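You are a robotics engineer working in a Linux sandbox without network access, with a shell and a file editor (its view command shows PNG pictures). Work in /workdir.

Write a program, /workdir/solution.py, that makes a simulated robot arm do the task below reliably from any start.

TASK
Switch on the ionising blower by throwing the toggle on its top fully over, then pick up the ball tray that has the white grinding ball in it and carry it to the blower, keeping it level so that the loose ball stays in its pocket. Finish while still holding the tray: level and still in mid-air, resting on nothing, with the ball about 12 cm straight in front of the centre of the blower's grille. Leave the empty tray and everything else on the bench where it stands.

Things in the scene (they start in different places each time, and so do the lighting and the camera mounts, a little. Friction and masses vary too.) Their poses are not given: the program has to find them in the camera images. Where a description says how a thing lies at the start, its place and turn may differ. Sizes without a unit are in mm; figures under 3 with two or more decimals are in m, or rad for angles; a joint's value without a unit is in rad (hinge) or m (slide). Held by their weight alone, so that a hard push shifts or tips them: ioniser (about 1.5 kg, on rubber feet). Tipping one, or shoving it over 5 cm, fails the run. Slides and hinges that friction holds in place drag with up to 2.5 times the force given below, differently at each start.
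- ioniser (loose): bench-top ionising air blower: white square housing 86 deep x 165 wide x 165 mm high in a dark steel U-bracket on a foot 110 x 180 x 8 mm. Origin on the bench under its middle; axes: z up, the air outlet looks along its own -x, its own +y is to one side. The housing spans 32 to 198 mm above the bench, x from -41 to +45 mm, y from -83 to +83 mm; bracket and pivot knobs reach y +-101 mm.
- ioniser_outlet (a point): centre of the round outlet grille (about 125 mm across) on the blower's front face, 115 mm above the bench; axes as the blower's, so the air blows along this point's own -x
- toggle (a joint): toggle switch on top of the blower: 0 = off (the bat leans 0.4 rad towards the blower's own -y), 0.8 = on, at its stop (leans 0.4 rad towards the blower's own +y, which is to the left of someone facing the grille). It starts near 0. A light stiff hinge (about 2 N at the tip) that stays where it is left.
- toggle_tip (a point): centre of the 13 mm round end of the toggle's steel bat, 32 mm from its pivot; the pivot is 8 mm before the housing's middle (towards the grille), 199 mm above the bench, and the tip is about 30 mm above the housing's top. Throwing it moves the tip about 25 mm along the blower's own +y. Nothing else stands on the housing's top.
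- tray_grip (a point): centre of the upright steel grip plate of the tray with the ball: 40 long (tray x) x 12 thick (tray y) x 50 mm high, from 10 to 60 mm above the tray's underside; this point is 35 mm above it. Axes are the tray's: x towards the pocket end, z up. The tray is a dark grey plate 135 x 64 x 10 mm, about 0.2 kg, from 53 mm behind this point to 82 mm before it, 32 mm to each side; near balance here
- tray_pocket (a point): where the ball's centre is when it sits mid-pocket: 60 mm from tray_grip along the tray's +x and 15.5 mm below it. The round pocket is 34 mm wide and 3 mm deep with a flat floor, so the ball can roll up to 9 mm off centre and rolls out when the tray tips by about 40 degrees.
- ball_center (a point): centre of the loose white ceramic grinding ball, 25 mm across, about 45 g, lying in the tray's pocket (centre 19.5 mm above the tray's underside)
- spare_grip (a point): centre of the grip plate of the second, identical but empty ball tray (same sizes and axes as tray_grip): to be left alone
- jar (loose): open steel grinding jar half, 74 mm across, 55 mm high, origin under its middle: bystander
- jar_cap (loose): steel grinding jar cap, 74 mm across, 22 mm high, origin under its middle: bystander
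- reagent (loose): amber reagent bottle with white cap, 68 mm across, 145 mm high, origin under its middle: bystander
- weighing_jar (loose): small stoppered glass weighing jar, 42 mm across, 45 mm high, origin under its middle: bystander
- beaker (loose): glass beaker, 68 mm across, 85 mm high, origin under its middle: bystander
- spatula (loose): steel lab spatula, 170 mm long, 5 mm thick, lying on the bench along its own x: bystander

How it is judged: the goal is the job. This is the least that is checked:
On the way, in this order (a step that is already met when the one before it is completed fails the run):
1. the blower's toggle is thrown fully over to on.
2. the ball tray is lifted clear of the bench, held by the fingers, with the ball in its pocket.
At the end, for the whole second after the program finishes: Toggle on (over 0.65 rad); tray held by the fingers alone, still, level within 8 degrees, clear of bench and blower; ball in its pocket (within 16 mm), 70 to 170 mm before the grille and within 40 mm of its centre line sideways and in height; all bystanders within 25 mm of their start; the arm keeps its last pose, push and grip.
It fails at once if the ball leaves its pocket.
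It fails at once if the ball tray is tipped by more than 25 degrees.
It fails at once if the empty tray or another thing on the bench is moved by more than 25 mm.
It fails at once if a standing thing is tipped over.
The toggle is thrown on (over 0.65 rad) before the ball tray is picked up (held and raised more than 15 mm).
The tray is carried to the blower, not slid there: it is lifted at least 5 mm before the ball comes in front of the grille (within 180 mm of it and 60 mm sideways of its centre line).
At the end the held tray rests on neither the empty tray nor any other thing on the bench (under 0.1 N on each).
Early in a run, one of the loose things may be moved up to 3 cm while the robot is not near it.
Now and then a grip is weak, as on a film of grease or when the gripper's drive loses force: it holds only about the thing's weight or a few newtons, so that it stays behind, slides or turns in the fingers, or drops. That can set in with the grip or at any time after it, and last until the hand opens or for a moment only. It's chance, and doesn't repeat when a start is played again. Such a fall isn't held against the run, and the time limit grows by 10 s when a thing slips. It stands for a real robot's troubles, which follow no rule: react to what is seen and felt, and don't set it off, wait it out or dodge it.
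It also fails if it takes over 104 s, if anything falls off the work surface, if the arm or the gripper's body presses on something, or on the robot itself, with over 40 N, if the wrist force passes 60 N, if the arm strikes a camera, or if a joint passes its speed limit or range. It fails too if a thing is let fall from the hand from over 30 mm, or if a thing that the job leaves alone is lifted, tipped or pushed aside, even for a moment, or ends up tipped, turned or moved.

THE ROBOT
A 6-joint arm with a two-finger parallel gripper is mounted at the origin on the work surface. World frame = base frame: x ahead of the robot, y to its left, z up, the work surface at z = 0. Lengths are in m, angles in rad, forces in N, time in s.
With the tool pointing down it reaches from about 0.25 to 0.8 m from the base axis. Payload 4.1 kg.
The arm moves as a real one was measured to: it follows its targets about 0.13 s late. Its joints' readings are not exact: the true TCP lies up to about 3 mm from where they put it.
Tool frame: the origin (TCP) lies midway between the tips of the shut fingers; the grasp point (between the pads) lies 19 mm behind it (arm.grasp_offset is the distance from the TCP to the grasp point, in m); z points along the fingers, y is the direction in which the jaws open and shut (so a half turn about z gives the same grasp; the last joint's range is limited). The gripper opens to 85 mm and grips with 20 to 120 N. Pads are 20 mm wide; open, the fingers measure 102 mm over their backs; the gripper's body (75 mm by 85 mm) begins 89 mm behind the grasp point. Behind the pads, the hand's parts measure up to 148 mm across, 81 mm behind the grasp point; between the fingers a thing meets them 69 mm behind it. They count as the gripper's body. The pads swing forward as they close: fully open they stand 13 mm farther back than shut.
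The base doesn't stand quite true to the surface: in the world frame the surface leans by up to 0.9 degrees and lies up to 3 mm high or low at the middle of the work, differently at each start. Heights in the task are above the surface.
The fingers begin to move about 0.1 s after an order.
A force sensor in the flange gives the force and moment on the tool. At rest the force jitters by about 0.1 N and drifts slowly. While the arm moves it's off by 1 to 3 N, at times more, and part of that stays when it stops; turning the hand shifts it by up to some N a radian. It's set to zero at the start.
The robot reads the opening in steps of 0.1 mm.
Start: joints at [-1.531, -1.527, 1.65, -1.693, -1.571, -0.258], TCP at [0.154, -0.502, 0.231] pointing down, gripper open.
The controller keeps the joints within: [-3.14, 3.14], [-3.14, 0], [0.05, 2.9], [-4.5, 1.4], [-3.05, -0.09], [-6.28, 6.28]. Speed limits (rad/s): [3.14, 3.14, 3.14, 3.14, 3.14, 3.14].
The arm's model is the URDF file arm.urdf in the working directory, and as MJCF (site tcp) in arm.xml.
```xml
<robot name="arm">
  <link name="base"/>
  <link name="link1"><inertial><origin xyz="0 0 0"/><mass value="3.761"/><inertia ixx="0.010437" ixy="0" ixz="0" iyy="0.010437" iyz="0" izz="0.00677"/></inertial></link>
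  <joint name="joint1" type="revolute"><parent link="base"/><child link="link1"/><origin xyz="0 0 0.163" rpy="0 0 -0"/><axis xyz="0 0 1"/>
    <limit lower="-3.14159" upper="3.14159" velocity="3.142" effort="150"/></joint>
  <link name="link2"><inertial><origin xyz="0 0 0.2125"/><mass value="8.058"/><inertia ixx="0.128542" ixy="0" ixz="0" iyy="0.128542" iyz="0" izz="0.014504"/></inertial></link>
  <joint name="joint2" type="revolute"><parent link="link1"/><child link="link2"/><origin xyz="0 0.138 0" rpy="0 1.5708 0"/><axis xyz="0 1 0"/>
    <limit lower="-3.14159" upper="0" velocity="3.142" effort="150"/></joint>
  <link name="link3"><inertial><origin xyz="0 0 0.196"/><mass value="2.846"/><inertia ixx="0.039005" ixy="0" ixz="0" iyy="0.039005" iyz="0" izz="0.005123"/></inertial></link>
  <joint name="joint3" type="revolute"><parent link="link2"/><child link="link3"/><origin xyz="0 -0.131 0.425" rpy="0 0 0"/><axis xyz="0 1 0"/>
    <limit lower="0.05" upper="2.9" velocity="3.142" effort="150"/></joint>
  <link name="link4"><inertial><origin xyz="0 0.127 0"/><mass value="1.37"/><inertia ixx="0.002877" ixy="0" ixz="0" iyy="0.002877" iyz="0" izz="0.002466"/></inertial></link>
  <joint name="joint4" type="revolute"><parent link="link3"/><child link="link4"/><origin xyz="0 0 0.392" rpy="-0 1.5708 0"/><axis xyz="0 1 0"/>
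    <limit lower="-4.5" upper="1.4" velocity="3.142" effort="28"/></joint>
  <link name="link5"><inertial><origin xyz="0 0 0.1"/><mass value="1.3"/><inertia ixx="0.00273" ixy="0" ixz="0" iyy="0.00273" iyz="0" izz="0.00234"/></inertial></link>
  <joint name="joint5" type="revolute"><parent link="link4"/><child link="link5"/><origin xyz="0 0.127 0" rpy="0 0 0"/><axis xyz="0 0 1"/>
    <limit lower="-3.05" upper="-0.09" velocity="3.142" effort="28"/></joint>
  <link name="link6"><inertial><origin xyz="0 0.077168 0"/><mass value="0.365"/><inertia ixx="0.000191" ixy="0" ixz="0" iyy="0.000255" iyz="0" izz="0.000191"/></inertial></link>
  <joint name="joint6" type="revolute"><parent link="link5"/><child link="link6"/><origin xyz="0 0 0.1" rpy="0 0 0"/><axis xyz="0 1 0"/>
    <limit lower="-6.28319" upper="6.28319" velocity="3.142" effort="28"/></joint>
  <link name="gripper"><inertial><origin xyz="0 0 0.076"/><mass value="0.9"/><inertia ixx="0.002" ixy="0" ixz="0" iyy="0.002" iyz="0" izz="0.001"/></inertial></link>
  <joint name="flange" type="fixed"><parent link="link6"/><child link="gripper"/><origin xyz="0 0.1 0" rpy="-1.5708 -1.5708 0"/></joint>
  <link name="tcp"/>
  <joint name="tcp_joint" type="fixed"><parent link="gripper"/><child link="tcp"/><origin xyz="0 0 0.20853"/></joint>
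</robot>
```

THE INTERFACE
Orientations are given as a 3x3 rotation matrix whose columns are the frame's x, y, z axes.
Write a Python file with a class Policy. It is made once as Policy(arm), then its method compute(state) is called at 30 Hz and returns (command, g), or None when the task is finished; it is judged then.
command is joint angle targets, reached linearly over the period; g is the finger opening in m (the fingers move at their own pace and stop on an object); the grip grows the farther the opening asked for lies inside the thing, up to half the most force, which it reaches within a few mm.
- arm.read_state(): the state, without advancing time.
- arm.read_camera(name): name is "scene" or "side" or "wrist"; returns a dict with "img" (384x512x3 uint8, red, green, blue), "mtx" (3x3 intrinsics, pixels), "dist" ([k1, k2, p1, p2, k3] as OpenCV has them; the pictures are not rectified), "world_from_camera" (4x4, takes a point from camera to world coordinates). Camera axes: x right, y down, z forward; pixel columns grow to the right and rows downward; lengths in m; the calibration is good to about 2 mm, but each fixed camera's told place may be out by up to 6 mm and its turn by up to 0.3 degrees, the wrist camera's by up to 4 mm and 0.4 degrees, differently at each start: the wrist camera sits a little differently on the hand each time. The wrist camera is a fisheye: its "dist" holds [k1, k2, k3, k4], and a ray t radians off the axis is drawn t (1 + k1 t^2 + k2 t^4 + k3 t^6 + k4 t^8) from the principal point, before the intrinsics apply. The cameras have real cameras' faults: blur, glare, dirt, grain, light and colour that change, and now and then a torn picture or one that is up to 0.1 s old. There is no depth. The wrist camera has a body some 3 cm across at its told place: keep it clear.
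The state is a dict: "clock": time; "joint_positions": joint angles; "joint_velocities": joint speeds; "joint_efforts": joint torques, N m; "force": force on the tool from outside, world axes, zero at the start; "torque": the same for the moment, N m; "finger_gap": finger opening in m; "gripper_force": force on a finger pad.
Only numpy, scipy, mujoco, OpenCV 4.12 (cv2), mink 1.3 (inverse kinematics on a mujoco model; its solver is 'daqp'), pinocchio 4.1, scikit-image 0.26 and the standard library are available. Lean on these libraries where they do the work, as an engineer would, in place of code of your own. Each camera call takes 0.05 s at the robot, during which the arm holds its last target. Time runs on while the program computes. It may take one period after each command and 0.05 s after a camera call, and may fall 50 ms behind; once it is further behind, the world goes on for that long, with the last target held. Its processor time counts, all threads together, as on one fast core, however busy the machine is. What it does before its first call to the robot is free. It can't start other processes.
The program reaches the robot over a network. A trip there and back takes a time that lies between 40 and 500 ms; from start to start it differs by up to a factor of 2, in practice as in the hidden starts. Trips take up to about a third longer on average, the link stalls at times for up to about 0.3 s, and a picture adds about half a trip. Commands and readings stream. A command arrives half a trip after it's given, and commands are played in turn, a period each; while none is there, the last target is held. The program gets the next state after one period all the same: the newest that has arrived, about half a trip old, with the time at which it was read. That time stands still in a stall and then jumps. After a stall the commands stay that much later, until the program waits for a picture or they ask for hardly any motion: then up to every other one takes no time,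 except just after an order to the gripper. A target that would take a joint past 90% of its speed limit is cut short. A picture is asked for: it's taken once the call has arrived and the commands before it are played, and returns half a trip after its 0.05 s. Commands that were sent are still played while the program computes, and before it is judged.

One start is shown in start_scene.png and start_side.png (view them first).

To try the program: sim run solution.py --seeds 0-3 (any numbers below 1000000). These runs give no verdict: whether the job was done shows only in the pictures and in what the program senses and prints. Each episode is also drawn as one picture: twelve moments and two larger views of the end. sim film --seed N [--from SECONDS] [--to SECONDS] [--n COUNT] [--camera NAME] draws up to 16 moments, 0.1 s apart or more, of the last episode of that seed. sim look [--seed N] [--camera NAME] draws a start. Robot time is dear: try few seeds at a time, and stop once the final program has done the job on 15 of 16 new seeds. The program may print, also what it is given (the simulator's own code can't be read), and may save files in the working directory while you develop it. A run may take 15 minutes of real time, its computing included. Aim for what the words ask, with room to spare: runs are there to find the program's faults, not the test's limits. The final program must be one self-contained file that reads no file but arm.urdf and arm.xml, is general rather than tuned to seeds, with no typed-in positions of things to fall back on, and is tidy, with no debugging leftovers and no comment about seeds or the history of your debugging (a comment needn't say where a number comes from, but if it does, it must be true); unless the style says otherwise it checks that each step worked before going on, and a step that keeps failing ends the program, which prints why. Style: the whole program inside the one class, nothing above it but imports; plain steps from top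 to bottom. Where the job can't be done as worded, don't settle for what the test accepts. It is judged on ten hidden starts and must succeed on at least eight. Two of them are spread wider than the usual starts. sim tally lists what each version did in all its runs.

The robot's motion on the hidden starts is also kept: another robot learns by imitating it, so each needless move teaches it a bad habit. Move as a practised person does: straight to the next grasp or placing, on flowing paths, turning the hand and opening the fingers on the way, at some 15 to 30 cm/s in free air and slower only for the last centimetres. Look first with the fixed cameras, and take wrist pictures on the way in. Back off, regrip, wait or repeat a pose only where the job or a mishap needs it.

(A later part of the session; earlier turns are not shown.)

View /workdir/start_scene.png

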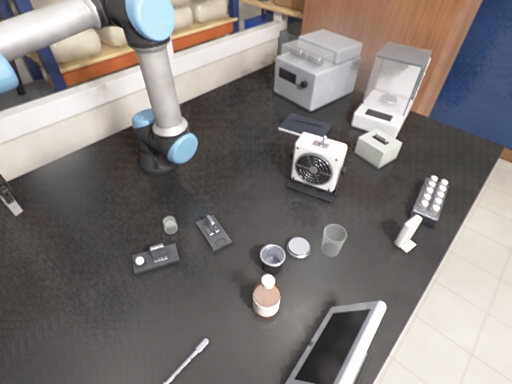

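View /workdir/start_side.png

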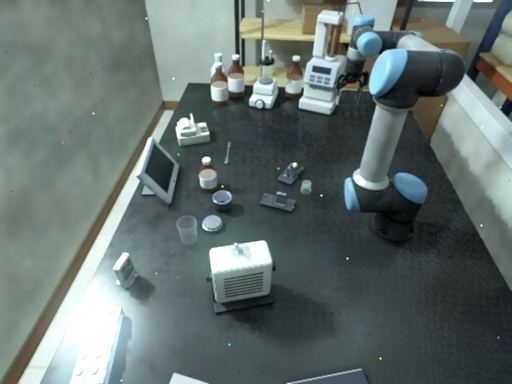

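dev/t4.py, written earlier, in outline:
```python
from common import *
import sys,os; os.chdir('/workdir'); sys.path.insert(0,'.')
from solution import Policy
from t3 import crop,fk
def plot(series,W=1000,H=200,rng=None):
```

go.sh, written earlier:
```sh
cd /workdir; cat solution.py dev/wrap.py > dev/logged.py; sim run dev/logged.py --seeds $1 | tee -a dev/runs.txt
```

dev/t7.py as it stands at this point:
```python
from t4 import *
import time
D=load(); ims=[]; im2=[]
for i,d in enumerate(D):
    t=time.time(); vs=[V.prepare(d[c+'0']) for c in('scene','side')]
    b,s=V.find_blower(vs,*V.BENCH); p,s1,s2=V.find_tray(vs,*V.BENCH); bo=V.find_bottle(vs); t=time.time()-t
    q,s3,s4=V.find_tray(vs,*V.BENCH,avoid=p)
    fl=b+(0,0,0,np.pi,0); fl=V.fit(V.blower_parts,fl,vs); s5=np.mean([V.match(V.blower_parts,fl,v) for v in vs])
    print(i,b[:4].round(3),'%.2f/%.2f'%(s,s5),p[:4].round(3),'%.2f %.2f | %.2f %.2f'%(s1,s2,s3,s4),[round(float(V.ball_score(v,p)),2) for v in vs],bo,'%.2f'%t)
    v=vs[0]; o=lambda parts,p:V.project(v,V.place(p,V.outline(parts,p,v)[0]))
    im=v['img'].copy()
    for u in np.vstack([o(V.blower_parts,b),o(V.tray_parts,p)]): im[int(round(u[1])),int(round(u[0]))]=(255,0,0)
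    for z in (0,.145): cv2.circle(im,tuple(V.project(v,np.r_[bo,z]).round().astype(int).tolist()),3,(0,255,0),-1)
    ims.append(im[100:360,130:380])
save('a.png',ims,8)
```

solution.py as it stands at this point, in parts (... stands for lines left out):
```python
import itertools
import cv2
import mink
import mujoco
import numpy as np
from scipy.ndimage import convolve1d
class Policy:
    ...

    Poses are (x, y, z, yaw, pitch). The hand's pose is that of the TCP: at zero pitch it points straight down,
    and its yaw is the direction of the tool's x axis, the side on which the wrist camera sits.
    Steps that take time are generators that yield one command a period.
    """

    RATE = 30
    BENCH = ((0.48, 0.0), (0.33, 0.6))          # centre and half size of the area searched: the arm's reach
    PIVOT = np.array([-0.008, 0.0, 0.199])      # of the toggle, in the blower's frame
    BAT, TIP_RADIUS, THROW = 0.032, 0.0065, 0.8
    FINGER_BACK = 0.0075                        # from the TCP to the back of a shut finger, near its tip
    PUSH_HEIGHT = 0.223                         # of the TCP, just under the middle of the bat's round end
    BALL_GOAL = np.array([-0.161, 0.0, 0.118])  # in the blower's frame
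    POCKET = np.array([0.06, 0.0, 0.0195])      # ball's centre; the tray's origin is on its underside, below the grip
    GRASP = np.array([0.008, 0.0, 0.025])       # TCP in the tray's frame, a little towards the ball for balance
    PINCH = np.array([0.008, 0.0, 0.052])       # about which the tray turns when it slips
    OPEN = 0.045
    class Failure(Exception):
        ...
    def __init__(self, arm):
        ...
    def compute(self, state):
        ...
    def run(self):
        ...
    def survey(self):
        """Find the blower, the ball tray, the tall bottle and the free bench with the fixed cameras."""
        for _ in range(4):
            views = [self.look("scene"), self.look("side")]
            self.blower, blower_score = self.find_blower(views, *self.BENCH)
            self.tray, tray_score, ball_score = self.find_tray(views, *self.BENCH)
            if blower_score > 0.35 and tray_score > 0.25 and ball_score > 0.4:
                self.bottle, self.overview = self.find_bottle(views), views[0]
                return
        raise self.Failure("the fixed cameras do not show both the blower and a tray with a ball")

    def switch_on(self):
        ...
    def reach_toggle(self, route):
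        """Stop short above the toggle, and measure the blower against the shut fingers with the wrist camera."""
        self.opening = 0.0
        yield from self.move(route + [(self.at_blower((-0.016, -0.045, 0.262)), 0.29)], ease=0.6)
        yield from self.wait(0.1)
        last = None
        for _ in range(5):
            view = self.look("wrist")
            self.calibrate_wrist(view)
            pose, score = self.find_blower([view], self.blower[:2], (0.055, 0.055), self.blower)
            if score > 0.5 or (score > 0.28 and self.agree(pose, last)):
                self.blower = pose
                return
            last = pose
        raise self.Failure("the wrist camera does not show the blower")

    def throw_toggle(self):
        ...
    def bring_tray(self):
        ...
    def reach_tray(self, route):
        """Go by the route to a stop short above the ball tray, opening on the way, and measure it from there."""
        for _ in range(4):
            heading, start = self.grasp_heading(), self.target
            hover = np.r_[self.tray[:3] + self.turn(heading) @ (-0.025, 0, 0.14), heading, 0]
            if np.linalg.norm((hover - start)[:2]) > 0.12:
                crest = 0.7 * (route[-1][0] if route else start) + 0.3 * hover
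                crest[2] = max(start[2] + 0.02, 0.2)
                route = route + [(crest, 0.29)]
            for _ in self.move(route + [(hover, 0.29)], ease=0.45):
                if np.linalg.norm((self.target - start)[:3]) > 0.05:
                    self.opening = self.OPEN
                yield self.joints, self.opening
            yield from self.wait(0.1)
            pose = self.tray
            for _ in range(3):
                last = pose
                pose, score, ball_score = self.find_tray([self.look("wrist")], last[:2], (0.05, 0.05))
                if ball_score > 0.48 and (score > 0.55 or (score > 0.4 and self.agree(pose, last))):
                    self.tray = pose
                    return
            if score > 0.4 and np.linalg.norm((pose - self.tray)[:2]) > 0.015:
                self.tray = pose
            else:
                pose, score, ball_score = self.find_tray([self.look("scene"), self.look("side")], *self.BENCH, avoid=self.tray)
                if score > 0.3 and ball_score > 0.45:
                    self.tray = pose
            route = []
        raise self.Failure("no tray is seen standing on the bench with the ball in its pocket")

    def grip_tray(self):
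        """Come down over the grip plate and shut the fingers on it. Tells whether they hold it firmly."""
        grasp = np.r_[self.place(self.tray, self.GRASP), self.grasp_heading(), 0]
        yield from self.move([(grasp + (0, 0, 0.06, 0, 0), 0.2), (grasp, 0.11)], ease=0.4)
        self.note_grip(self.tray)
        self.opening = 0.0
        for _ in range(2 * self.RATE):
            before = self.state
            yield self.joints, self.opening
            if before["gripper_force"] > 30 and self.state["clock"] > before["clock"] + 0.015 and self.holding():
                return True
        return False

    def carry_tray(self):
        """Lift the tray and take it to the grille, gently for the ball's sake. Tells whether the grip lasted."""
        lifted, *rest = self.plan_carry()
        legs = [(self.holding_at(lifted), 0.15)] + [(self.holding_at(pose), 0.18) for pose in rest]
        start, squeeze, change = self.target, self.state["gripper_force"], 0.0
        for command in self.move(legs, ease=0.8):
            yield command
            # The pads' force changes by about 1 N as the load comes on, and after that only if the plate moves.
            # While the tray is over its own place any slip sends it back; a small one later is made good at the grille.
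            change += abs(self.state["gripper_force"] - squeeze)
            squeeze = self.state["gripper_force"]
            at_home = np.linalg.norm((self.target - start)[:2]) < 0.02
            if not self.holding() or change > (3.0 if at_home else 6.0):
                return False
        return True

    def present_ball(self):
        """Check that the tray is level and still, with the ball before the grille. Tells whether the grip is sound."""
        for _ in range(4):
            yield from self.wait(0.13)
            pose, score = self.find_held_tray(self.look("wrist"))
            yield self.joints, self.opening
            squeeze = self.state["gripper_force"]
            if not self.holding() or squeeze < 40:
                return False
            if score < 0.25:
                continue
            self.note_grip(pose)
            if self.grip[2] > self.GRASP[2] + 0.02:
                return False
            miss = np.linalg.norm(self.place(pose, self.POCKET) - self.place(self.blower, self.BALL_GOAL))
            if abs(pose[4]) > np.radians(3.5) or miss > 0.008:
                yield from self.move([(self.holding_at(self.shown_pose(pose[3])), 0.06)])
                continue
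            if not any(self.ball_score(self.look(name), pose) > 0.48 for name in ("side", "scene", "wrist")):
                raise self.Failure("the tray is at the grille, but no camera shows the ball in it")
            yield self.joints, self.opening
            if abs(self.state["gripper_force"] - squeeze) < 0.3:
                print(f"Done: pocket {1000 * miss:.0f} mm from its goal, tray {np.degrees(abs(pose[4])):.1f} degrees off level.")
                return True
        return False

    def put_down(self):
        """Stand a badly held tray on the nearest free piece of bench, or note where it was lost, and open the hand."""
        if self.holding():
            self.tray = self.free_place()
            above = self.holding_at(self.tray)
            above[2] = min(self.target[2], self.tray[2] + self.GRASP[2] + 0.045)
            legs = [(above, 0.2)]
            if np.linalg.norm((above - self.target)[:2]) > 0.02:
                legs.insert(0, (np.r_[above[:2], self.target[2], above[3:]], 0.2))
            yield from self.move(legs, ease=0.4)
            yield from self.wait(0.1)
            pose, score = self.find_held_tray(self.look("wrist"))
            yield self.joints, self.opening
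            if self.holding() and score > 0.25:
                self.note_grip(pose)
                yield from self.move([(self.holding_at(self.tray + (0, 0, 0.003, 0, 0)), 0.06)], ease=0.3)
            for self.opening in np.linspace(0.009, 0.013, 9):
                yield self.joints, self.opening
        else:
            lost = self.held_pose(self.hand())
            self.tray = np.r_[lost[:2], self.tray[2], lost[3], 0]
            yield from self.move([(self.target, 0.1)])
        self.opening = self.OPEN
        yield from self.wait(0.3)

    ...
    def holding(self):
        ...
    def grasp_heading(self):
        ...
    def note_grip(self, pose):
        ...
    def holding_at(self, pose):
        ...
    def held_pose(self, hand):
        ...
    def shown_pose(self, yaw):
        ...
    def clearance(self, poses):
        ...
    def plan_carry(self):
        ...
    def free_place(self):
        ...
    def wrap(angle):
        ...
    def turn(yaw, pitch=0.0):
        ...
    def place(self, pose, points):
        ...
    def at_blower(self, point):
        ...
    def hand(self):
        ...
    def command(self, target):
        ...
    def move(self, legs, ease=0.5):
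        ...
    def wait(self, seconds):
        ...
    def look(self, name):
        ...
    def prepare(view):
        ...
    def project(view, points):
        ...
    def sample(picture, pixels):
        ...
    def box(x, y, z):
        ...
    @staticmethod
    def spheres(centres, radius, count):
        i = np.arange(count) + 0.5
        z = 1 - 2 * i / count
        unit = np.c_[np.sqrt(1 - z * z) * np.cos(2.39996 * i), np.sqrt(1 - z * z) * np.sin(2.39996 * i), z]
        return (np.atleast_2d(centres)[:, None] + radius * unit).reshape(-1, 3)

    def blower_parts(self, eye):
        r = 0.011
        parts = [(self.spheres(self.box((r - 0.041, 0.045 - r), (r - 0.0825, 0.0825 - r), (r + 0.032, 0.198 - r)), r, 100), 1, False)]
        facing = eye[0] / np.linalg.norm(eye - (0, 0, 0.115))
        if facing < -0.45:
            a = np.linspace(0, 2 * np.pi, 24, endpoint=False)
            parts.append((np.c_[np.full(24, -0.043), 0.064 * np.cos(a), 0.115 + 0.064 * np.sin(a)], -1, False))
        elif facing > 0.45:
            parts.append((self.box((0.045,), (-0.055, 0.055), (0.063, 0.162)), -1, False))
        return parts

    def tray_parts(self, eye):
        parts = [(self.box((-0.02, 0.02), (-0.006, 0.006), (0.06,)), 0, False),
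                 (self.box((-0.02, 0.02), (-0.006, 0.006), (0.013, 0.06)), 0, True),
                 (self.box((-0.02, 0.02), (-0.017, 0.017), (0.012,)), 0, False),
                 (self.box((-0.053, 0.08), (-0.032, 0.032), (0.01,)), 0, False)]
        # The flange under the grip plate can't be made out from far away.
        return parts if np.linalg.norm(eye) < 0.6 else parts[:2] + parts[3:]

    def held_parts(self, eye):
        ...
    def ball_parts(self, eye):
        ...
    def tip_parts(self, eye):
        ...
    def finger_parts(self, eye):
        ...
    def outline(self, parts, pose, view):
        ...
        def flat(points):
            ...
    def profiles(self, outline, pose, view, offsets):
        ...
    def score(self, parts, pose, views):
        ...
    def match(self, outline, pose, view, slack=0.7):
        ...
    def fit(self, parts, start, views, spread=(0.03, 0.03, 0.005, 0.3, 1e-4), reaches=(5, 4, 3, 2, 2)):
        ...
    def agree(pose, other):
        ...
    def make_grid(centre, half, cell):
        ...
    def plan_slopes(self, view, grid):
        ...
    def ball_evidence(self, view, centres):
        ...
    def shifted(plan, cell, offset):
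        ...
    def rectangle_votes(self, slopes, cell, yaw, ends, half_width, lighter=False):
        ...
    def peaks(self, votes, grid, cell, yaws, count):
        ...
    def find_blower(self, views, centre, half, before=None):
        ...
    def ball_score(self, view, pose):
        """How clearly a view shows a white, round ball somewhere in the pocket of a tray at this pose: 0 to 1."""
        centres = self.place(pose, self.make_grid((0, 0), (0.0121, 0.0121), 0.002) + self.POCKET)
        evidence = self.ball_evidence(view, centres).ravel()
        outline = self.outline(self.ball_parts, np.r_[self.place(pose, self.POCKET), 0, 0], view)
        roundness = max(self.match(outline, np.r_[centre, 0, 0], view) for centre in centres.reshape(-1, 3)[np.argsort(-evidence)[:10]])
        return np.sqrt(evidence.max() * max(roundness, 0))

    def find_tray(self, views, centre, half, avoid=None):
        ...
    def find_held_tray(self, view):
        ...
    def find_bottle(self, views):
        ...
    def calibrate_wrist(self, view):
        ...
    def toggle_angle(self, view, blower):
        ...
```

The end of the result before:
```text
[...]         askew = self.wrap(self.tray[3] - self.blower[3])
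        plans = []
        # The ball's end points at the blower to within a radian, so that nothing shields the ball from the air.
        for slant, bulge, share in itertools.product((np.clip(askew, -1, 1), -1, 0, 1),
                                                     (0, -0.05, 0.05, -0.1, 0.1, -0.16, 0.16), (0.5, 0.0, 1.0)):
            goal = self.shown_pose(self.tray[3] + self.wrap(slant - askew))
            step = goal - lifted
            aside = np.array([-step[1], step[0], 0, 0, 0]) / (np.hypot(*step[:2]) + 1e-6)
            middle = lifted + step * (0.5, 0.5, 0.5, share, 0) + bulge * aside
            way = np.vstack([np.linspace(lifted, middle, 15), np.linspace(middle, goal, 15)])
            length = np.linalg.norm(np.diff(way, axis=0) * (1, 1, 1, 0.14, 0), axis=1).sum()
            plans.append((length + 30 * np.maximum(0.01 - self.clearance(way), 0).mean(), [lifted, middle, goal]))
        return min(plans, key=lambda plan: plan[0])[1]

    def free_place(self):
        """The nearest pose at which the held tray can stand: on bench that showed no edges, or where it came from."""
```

```bash
cd /workdir; python - <<'E'
s=open('solution.py').read()
def rep(a,b):
    global s
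    assert s.count(a)==1,a
    s=s.replace(a,b)
rep('''        self.opening = 0.0
        for _ in range(2 * self.RATE):
            before = self.state
            yield self.joints, self.opening
            if before["gripper_force"] > 30 and self.state["clock"] > before["clock"] + 0.015 and self.holding():
                return True
        return False
''','''        self.opening, touched = 0.0, np.inf
        for _ in range(2 * self.RATE):
            yield self.joints, self.opening
            if self.state["finger_gap"] < 0.016:
                touched = min(touched, self.state["clock"])
            if self.state["clock"] > touched + 0.09:
                break
        self.first_squeeze = self.state["gripper_force"]
        return self.holding() and self.first_squeeze > 40
''')
rep('''start, squeeze, change = self.target, self.state["gripper_force"], 0.0''','''start, squeeze, change = self.target, self.first_squeeze, 0.0''')
rep('''            if score < 0.25:
                continue
''','''            if score < 0.4:
                if abs(squeeze - self.first_squeeze) > 1.5:
                    continue
                print("The wrist picture is poor: going by the pads, which have felt no slip.")
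                pose = self.held_pose(self.target)
''')
rep('''            if self.holding() and score > 0.25:
                self.note_grip(pose)
                yield''','''            if score > 0.25:
                self.note_grip(pose)
            if self.holding():
                yield''')
rep('''            yield from self.move([(self.target, 0.1)])
''','''            yield from self.move([])
''')
rep("((0.48, 0.0), (0.33, 0.6))          #","((0.5, 0.0), (0.35, 0.6))           #")
rep('''                pose, score, ball_score = self.find_tray([self.look("scene"), self.look("side")], *self.BENCH, avoid=self.tray)
''','''                views = [self.look("scene"), self.look("side")]
                pose, score, ball_score = self.find_tray(views, *self.BENCH, avoid=self.tray)
''')
rep('''        roundness = max(self.match(outline, np.r_[centre, 0, 0], view) for centre in centres.reshape(-1, 3)[np.argsort(-evidence)[:10]])
''','''        likeliest = centres.reshape(-1, 3)[np.argsort(-evidence)[:10]]
        roundness = max(self.match(outline, np.r_[centre, 0, 0], view) for centre in likeliest)
''')
rep('''        parts = [(self.spheres(self.box((r - 0.041, 0.045 - r), (r - 0.0825, 0.0825 - r), (r + 0.032, 0.198 - r)), r, 100), 1, False)]
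''','''        corners = self.box((r - 0.041, 0.045 - r), (r - 0.0825, 0.0825 - r), (r + 0.032, 0.198 - r))
        parts = [(self.spheres(corners, r, 100), 1, False)]
''')
rep('''    def blower_parts(self, eye):
''','''    def blower_parts(self, eye):
        """The housing with its rounded edges, and the round grille or the rear vents if they face the eye."""
''')
rep('''    def tray_parts(self, eye):
''','''    def tray_parts(self, eye):
        """The grip plate's top, the grip plate, its flange and the tray's top face."""
''')
rep('''            for _ in self.move(route + [(hover, 0.29)], ease=0.45):
                if np.linalg.norm((self.target - start)[:3]) > 0.05:
                    self.opening = self.OPEN
                yield self.joints, self.opening''','''            for command in self.move(route + [(hover, 0.29)], ease=0.45):
                yield command
                if np.linalg.norm((self.target - start)[:3]) > 0.05:
                    self.opening = self.OPEN''')
open('solution.py','w').write(s)
E
awk 'length>130' solution.py; (cd dev; sed -i 's/^for i,d in enumerate(D):/for i,d in enumerate(D):/; s/V.match(V.blower_parts,fl,v) for v in vs\])/V.score(V.blower_parts,fl,[v]) for v in vs])/' t7.py; OMP_NUM_THREADS=1 python t7.py | awk '{print}' | cut -c1-150 | sed -n '1p;7p;17,18p;54p'); bash dev/go.sh 40-47 | grep -v drawn
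```

```bash
cd /workdir/dev; cat > t18.py <<'E'
from t4 import *
R=runs()[-8:]; P=[]; ims=[]
for r in R[:4]:
    S=[x[0] for x in r['tr']]; t=np.array([s['clock'] for s in S]); k=np.r_[True,np.diff(t)>0]; S=[s for s,x in zip(S,k) if x]; t=t[k]
    p=np.array([fk(s['joint_positions'])[:3,3] for s in S]); v=np.r_[0,np.linalg.norm(np.diff(p,axis=0),axis=1)/np.diff(t)]
    P.append(np.vstack([plot((t,np.c_[v,p[:,2],[s['finger_gap'] for s in S]]),rng=(0,.4)),plot((t,[s['force'] for s in S]),rng=(-8,8))]))
save('b.png',P,2)
for r in R:
    v=V.prepare([x for x in r['pics'] if x[0]=='side'][-1][1]); b=r['end']['blower']
    ims.append(crop(v,[V.project(v,V.place(b,[V.BALL_GOAL,(-.008,.0125,.2285),(-.008,-.0125,.2285)]))],40,6))
save('a.png',ims,4)
E
python t18.py
```

View /workdir/pics/b.png

View /workdir/pics/a.png

```text
0 [0.456 0.234 0.01  1.42 ] 0.58/0.43 [ 0.455 -0.309 -0.002  2.489] 0.66 0.79 | 0.36 0.48 [0.71, 0.79] [ 0.77 -0.25] 0.59
6 [ 0.387  0.34  -0.002  1.916] 0.63/0.52 [ 0.446 -0.089  0.002  0.103] 0.55 0.80 | 0.46 0.47 [0.8, 0.72] [ 0.74 -0.28] 0.57
16 [0.563 0.307 0.005 1.641] 0.76/0.62 [ 0.517 -0.239 -0.001  2.937] 0.65 0.79 | 0.42 0.67 [0.79, 0.0] [ 0.745 -0.22 ] 0.56
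17 [0.626 0.29  0.008 1.641] 0.74/0.58 [ 0.467 -0.031  0.001  0.552] 0.64 0.78 | 0.72 0.31 [0.18, 0.78] [ 0.73  -0.215] 0.53
53 [ 0.604  0.37  -0.003  1.546] 0.64/0.53 [ 0.438 -0.136  0.001  1.751] 0.48 0.79 | 0.68 0.28 [0.26, 0.79] [ 0.78 -0.2 ] 0.56
seed 40: ran (19.82 s, 0.62 s of it while the program computed)
  peaks (forces smoothed over 0.04 s; joint_speed as a share of its limit): {'wrist_N': 5.47, 'joint_speed': 0.3}
  printed:
    data/run_1799215247343462033.pkl
    blower [0.5304 0.34   0.0078 1.4489] 0.64
    tray [ 0.5359 -0.0987  0.0051  3.3369] 0.72 0.81
    cal 0.91 [ 0.764   2.1552 -0.0003]
    blower [ 0.5311  0.3639 -0.004   1.4404] 0.46
    cal 0.91 [ 0.4631  2.3727 -0.0004]
    blower [ 0.5309  0.3635 -0.0039  1.4408] 0.43
    blower [ 0.5305  0.3631 -0.0056  1.4335] 0.60
    toggle 0.800 0.87
    tray [ 0.5377 -0.1015 -0.0009  3.3383] 0.78 0.79
    plan bulge 0.000 turn -0.90 clear 0.153
    held [ 0.7  0.5 -0.9] -1.4 0.83 dF 0.75
    Done: pocket 1 mm from its goal, tray 1.4 degrees off level.
seed 41: ran (18.17 s, 0.68 s of it while the program computed)
  peaks (forces smoothed over 0.04 s; joint_speed as a share of its limit): {'wrist_N': 5.62, 'joint_speed': 0.3}
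  printed:
    data/run_1799215247334375366.pkl
    blower [0.6109 0.2585 0.007  1.952 ] 0.85
    tray [ 0.4802 -0.1014  0.0048  2.5205] 0.65 0.80
    cal 0.87 [ 1.6074 -0.7598 -0.0003]
    blower [0.6225 0.2605 0.0016 1.9324] 0.71
    blower [0.6224 0.2601 0.0013 1.9323] 0.72
    toggle 0.800 0.64
    tray [ 0.4811 -0.1009  0.0054  2.5146] 0.73 0.82
    plan bulge 0.000 turn -0.58 clear 0.109
    held [-0.7 -0.1  1.5] 1.4 0.77 dF 0.77
    Done: pocket 0 mm from its goal, tray 1.4 degrees off level.
seed 42: ran (19.62 s, 0.66 s of it while the program computed)
  peaks (forces smoothed over 0.04 s; joint_speed as a share of its limit): {'wrist_N': 5.76, 'joint_speed': 0.24}
  printed:
    data/run_1799215247334624246.pkl
    blower [0.5588 0.2574 0.0054 1.8483] 0.82
    tray [ 0.3929 -0.2755  0.0003  1.8355] 0.61 0.80
    cal 0.85 [ 0.1952  0.896  -0.    ]
    blower [0.5631 0.2425 0.0033 1.8501] 0.80
    blower [0.563  0.2429 0.0037 1.8522] 0.79
    toggle 0.800 0.76
    tray [ 0.3904 -0.2714  0.0014  1.8324] 0.69 0.77
    plan bulge 0.000 turn 0.00 clear 0.177
    held [-0.2 -0.2 -0.9] 0.2 0.78 dF 0.84
    Done: pocket 1 mm from its goal, tray 0.2 degrees off level.
seed 43: ran (23.32 s, 0.83 s of it while the program computed)
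  peaks (forces smoothed over 0.04 s; joint_speed as a share of its limit): {'wrist_N': 4.93, 'joint_speed': 0.27}
  printed:
    data/run_1799215247334379546.pkl
    blower [0.5059 0.3523 0.0091 1.9428] 0.77
    tray [ 0.4676 -0.4051 -0.0005  4.8504] 0.59 0.78
    cal 0.90 [ 3.1691 -0.3066 -0.0009]
    blower [0.5042 0.3801 0.0013 1.9386] 0.33
    cal 0.90 [ 3.1678 -0.2377 -0.0012]
    blower [0.5041 0.3803 0.001  1.9395] 0.33
    blower [ 0.504   0.3803 -0.0008  1.9373] 0.64
    toggle 0.815 0.88
    tray [ 0.4733 -0.4072  0.005   4.8474] 0.73 0.80
    plan bulge 0.000 turn 2.38 clear 0.109
    held [-0.2  0.   1.8] 0.1 0.64 dF 0.66
    Done: pocket 2 mm from its goal, tray 0.1 degrees off level.
seed 44: ran (28.06 s, 0.92 s of it while the program computed)
  peaks (forces smoothed over 0.04 s; joint_speed as a share of its limit): {'wrist_N': 5.25, 'joint_speed': 0.25}
  printed:
    data/run_1799215268810025037.pkl
    blower [ 0.5586  0.2791 -0.0012  2.0377] 0.76
    tray [ 0.5948 -0.3526  0.0023  1.2896] 0.70 0.78
    cal 0.87 [-1.0628  1.7787  0.0003]
    blower [ 0.547   0.3087 -0.0013  2.0181] 0.48
    cal 0.88 [-1.4192  2.3516  0.0004]
    blower [ 0.5475  0.3069 -0.0005  2.0012] 0.53
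    blower [ 0.5461  0.3083 -0.0027  2.0301] 0.56
    toggle 0.815 0.82
    tray [ 0.5909 -0.3492  0.0067  1.2882] 0.70 0.75
    plan bulge 0.000 turn 0.00 clear 0.051
    The grip did not hold: taking the tray afresh.
    free [0.5562 0.0699 0.0021 1.2882] from [ 0.5985 -0.0024  0.1252] home [ 0.5909 -0.3492]
    held [-3.6  0.4 -1.8] 3.9 0.77 dF 5.97
    tray [0.5564 0.0712 0.0012 1.2922] 0.71 0.71
    plan bulge 0.000 turn 0.00 clear 0.072
    held [-1.6  0.1 -1.2] 2.3 0.68 dF 48.89
    Done: pocket 4 mm from its goal, tray 2.3 degrees off level.
seed 45: ran (19.95 s, 0.78 s of it while the program computed)
  peaks (forces smoothed over 0.04 s; joint_speed as a share of its limit): {'wrist_N': 7.32, 'joint_speed': 0.39}
  printed:
    data/run_1799215269799194574.pkl
    blower [0.486  0.4466 0.0066 1.9316] 0.76
    tray [ 0.543  -0.082   0.0013  0.0118] 0.64 0.77
    cal 0.50 [-0.7818  0.022   0.0002]
    blower [0.4662 0.4271 0.0014 1.9195] 0.56
    blower [0.4653 0.4271 0.0009 1.9213] 0.59
    toggle 0.785 0.78
    tray [ 0.5444 -0.0834  0.0007  0.0014] 0.74 0.76
    plan bulge 0.000 turn 0.92 clear 0.128
    held [-0.8  0.   1.1] 0.8 0.62 dF 0.90
    Done: pocket 1 mm from its goal, tray 0.8 degrees off level.
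seed 46: ran (18.88 s, 0.77 s of it while the program computed)
  peaks (forces smoothed over 0.04 s; joint_speed as a share of its limit): {'wrist_N': 5.06, 'joint_speed': 0.27}
  printed:
    data/run_1799215269948392261.pkl
    blower [ 0.4702  0.2302 -0.0025  1.8028] 0.79
    tray [ 0.5282 -0.3772  0.0036  1.187 ] 0.66 0.75
    cal 0.89 [ 3.0265  0.2134 -0.0008]
    blower [ 0.4567  0.2496 -0.0022  1.8026] 0.55
    blower [ 0.4561  0.2496 -0.0032  1.8045] 0.73
    toggle 0.815 0.84
    tray [ 0.5277 -0.3767  0.0032  1.1913] 0.74 0.81
    plan bulge 0.000 turn 0.00 clear 0.110
    held [-0.7  0.   2.1] 1.1 0.68 dF 0.61
    Done: pocket 1 mm from its goal, tray 1.1 degrees off level.
seed 47: ran (20.67 s, 0.68 s of it while the program computed)
  peaks (forces smoothed over 0.04 s; joint_speed as a share of its limit): {'wrist_N': 5.25, 'joint_speed': 0.32}
  printed:
    data/run_1799215272688352071.pkl
    blower [ 0.4725  0.3329 -0.005   1.4698] 0.75
    tray [ 0.5443 -0.3555 -0.0069  1.381 ] 0.71 0.77
    cal 0.91 [ 2.9221 -0.3664 -0.0008]
    blower [ 0.4914  0.3481 -0.0058  1.4646] 0.54
    blower [ 0.4905  0.3478 -0.0066  1.4626] 0.60
    toggle 0.785 0.80
    tray [ 0.549  -0.3501 -0.0016  1.3754] 0.74 0.77
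    plan bulge 0.000 turn 0.09 clear 0.132
    held [-1.1 -0.2 -1.5] 2.0 0.70 dF 0.69
    Done: pocket 4 mm from its goal, tray 2.0 degrees off level.
8 run
```

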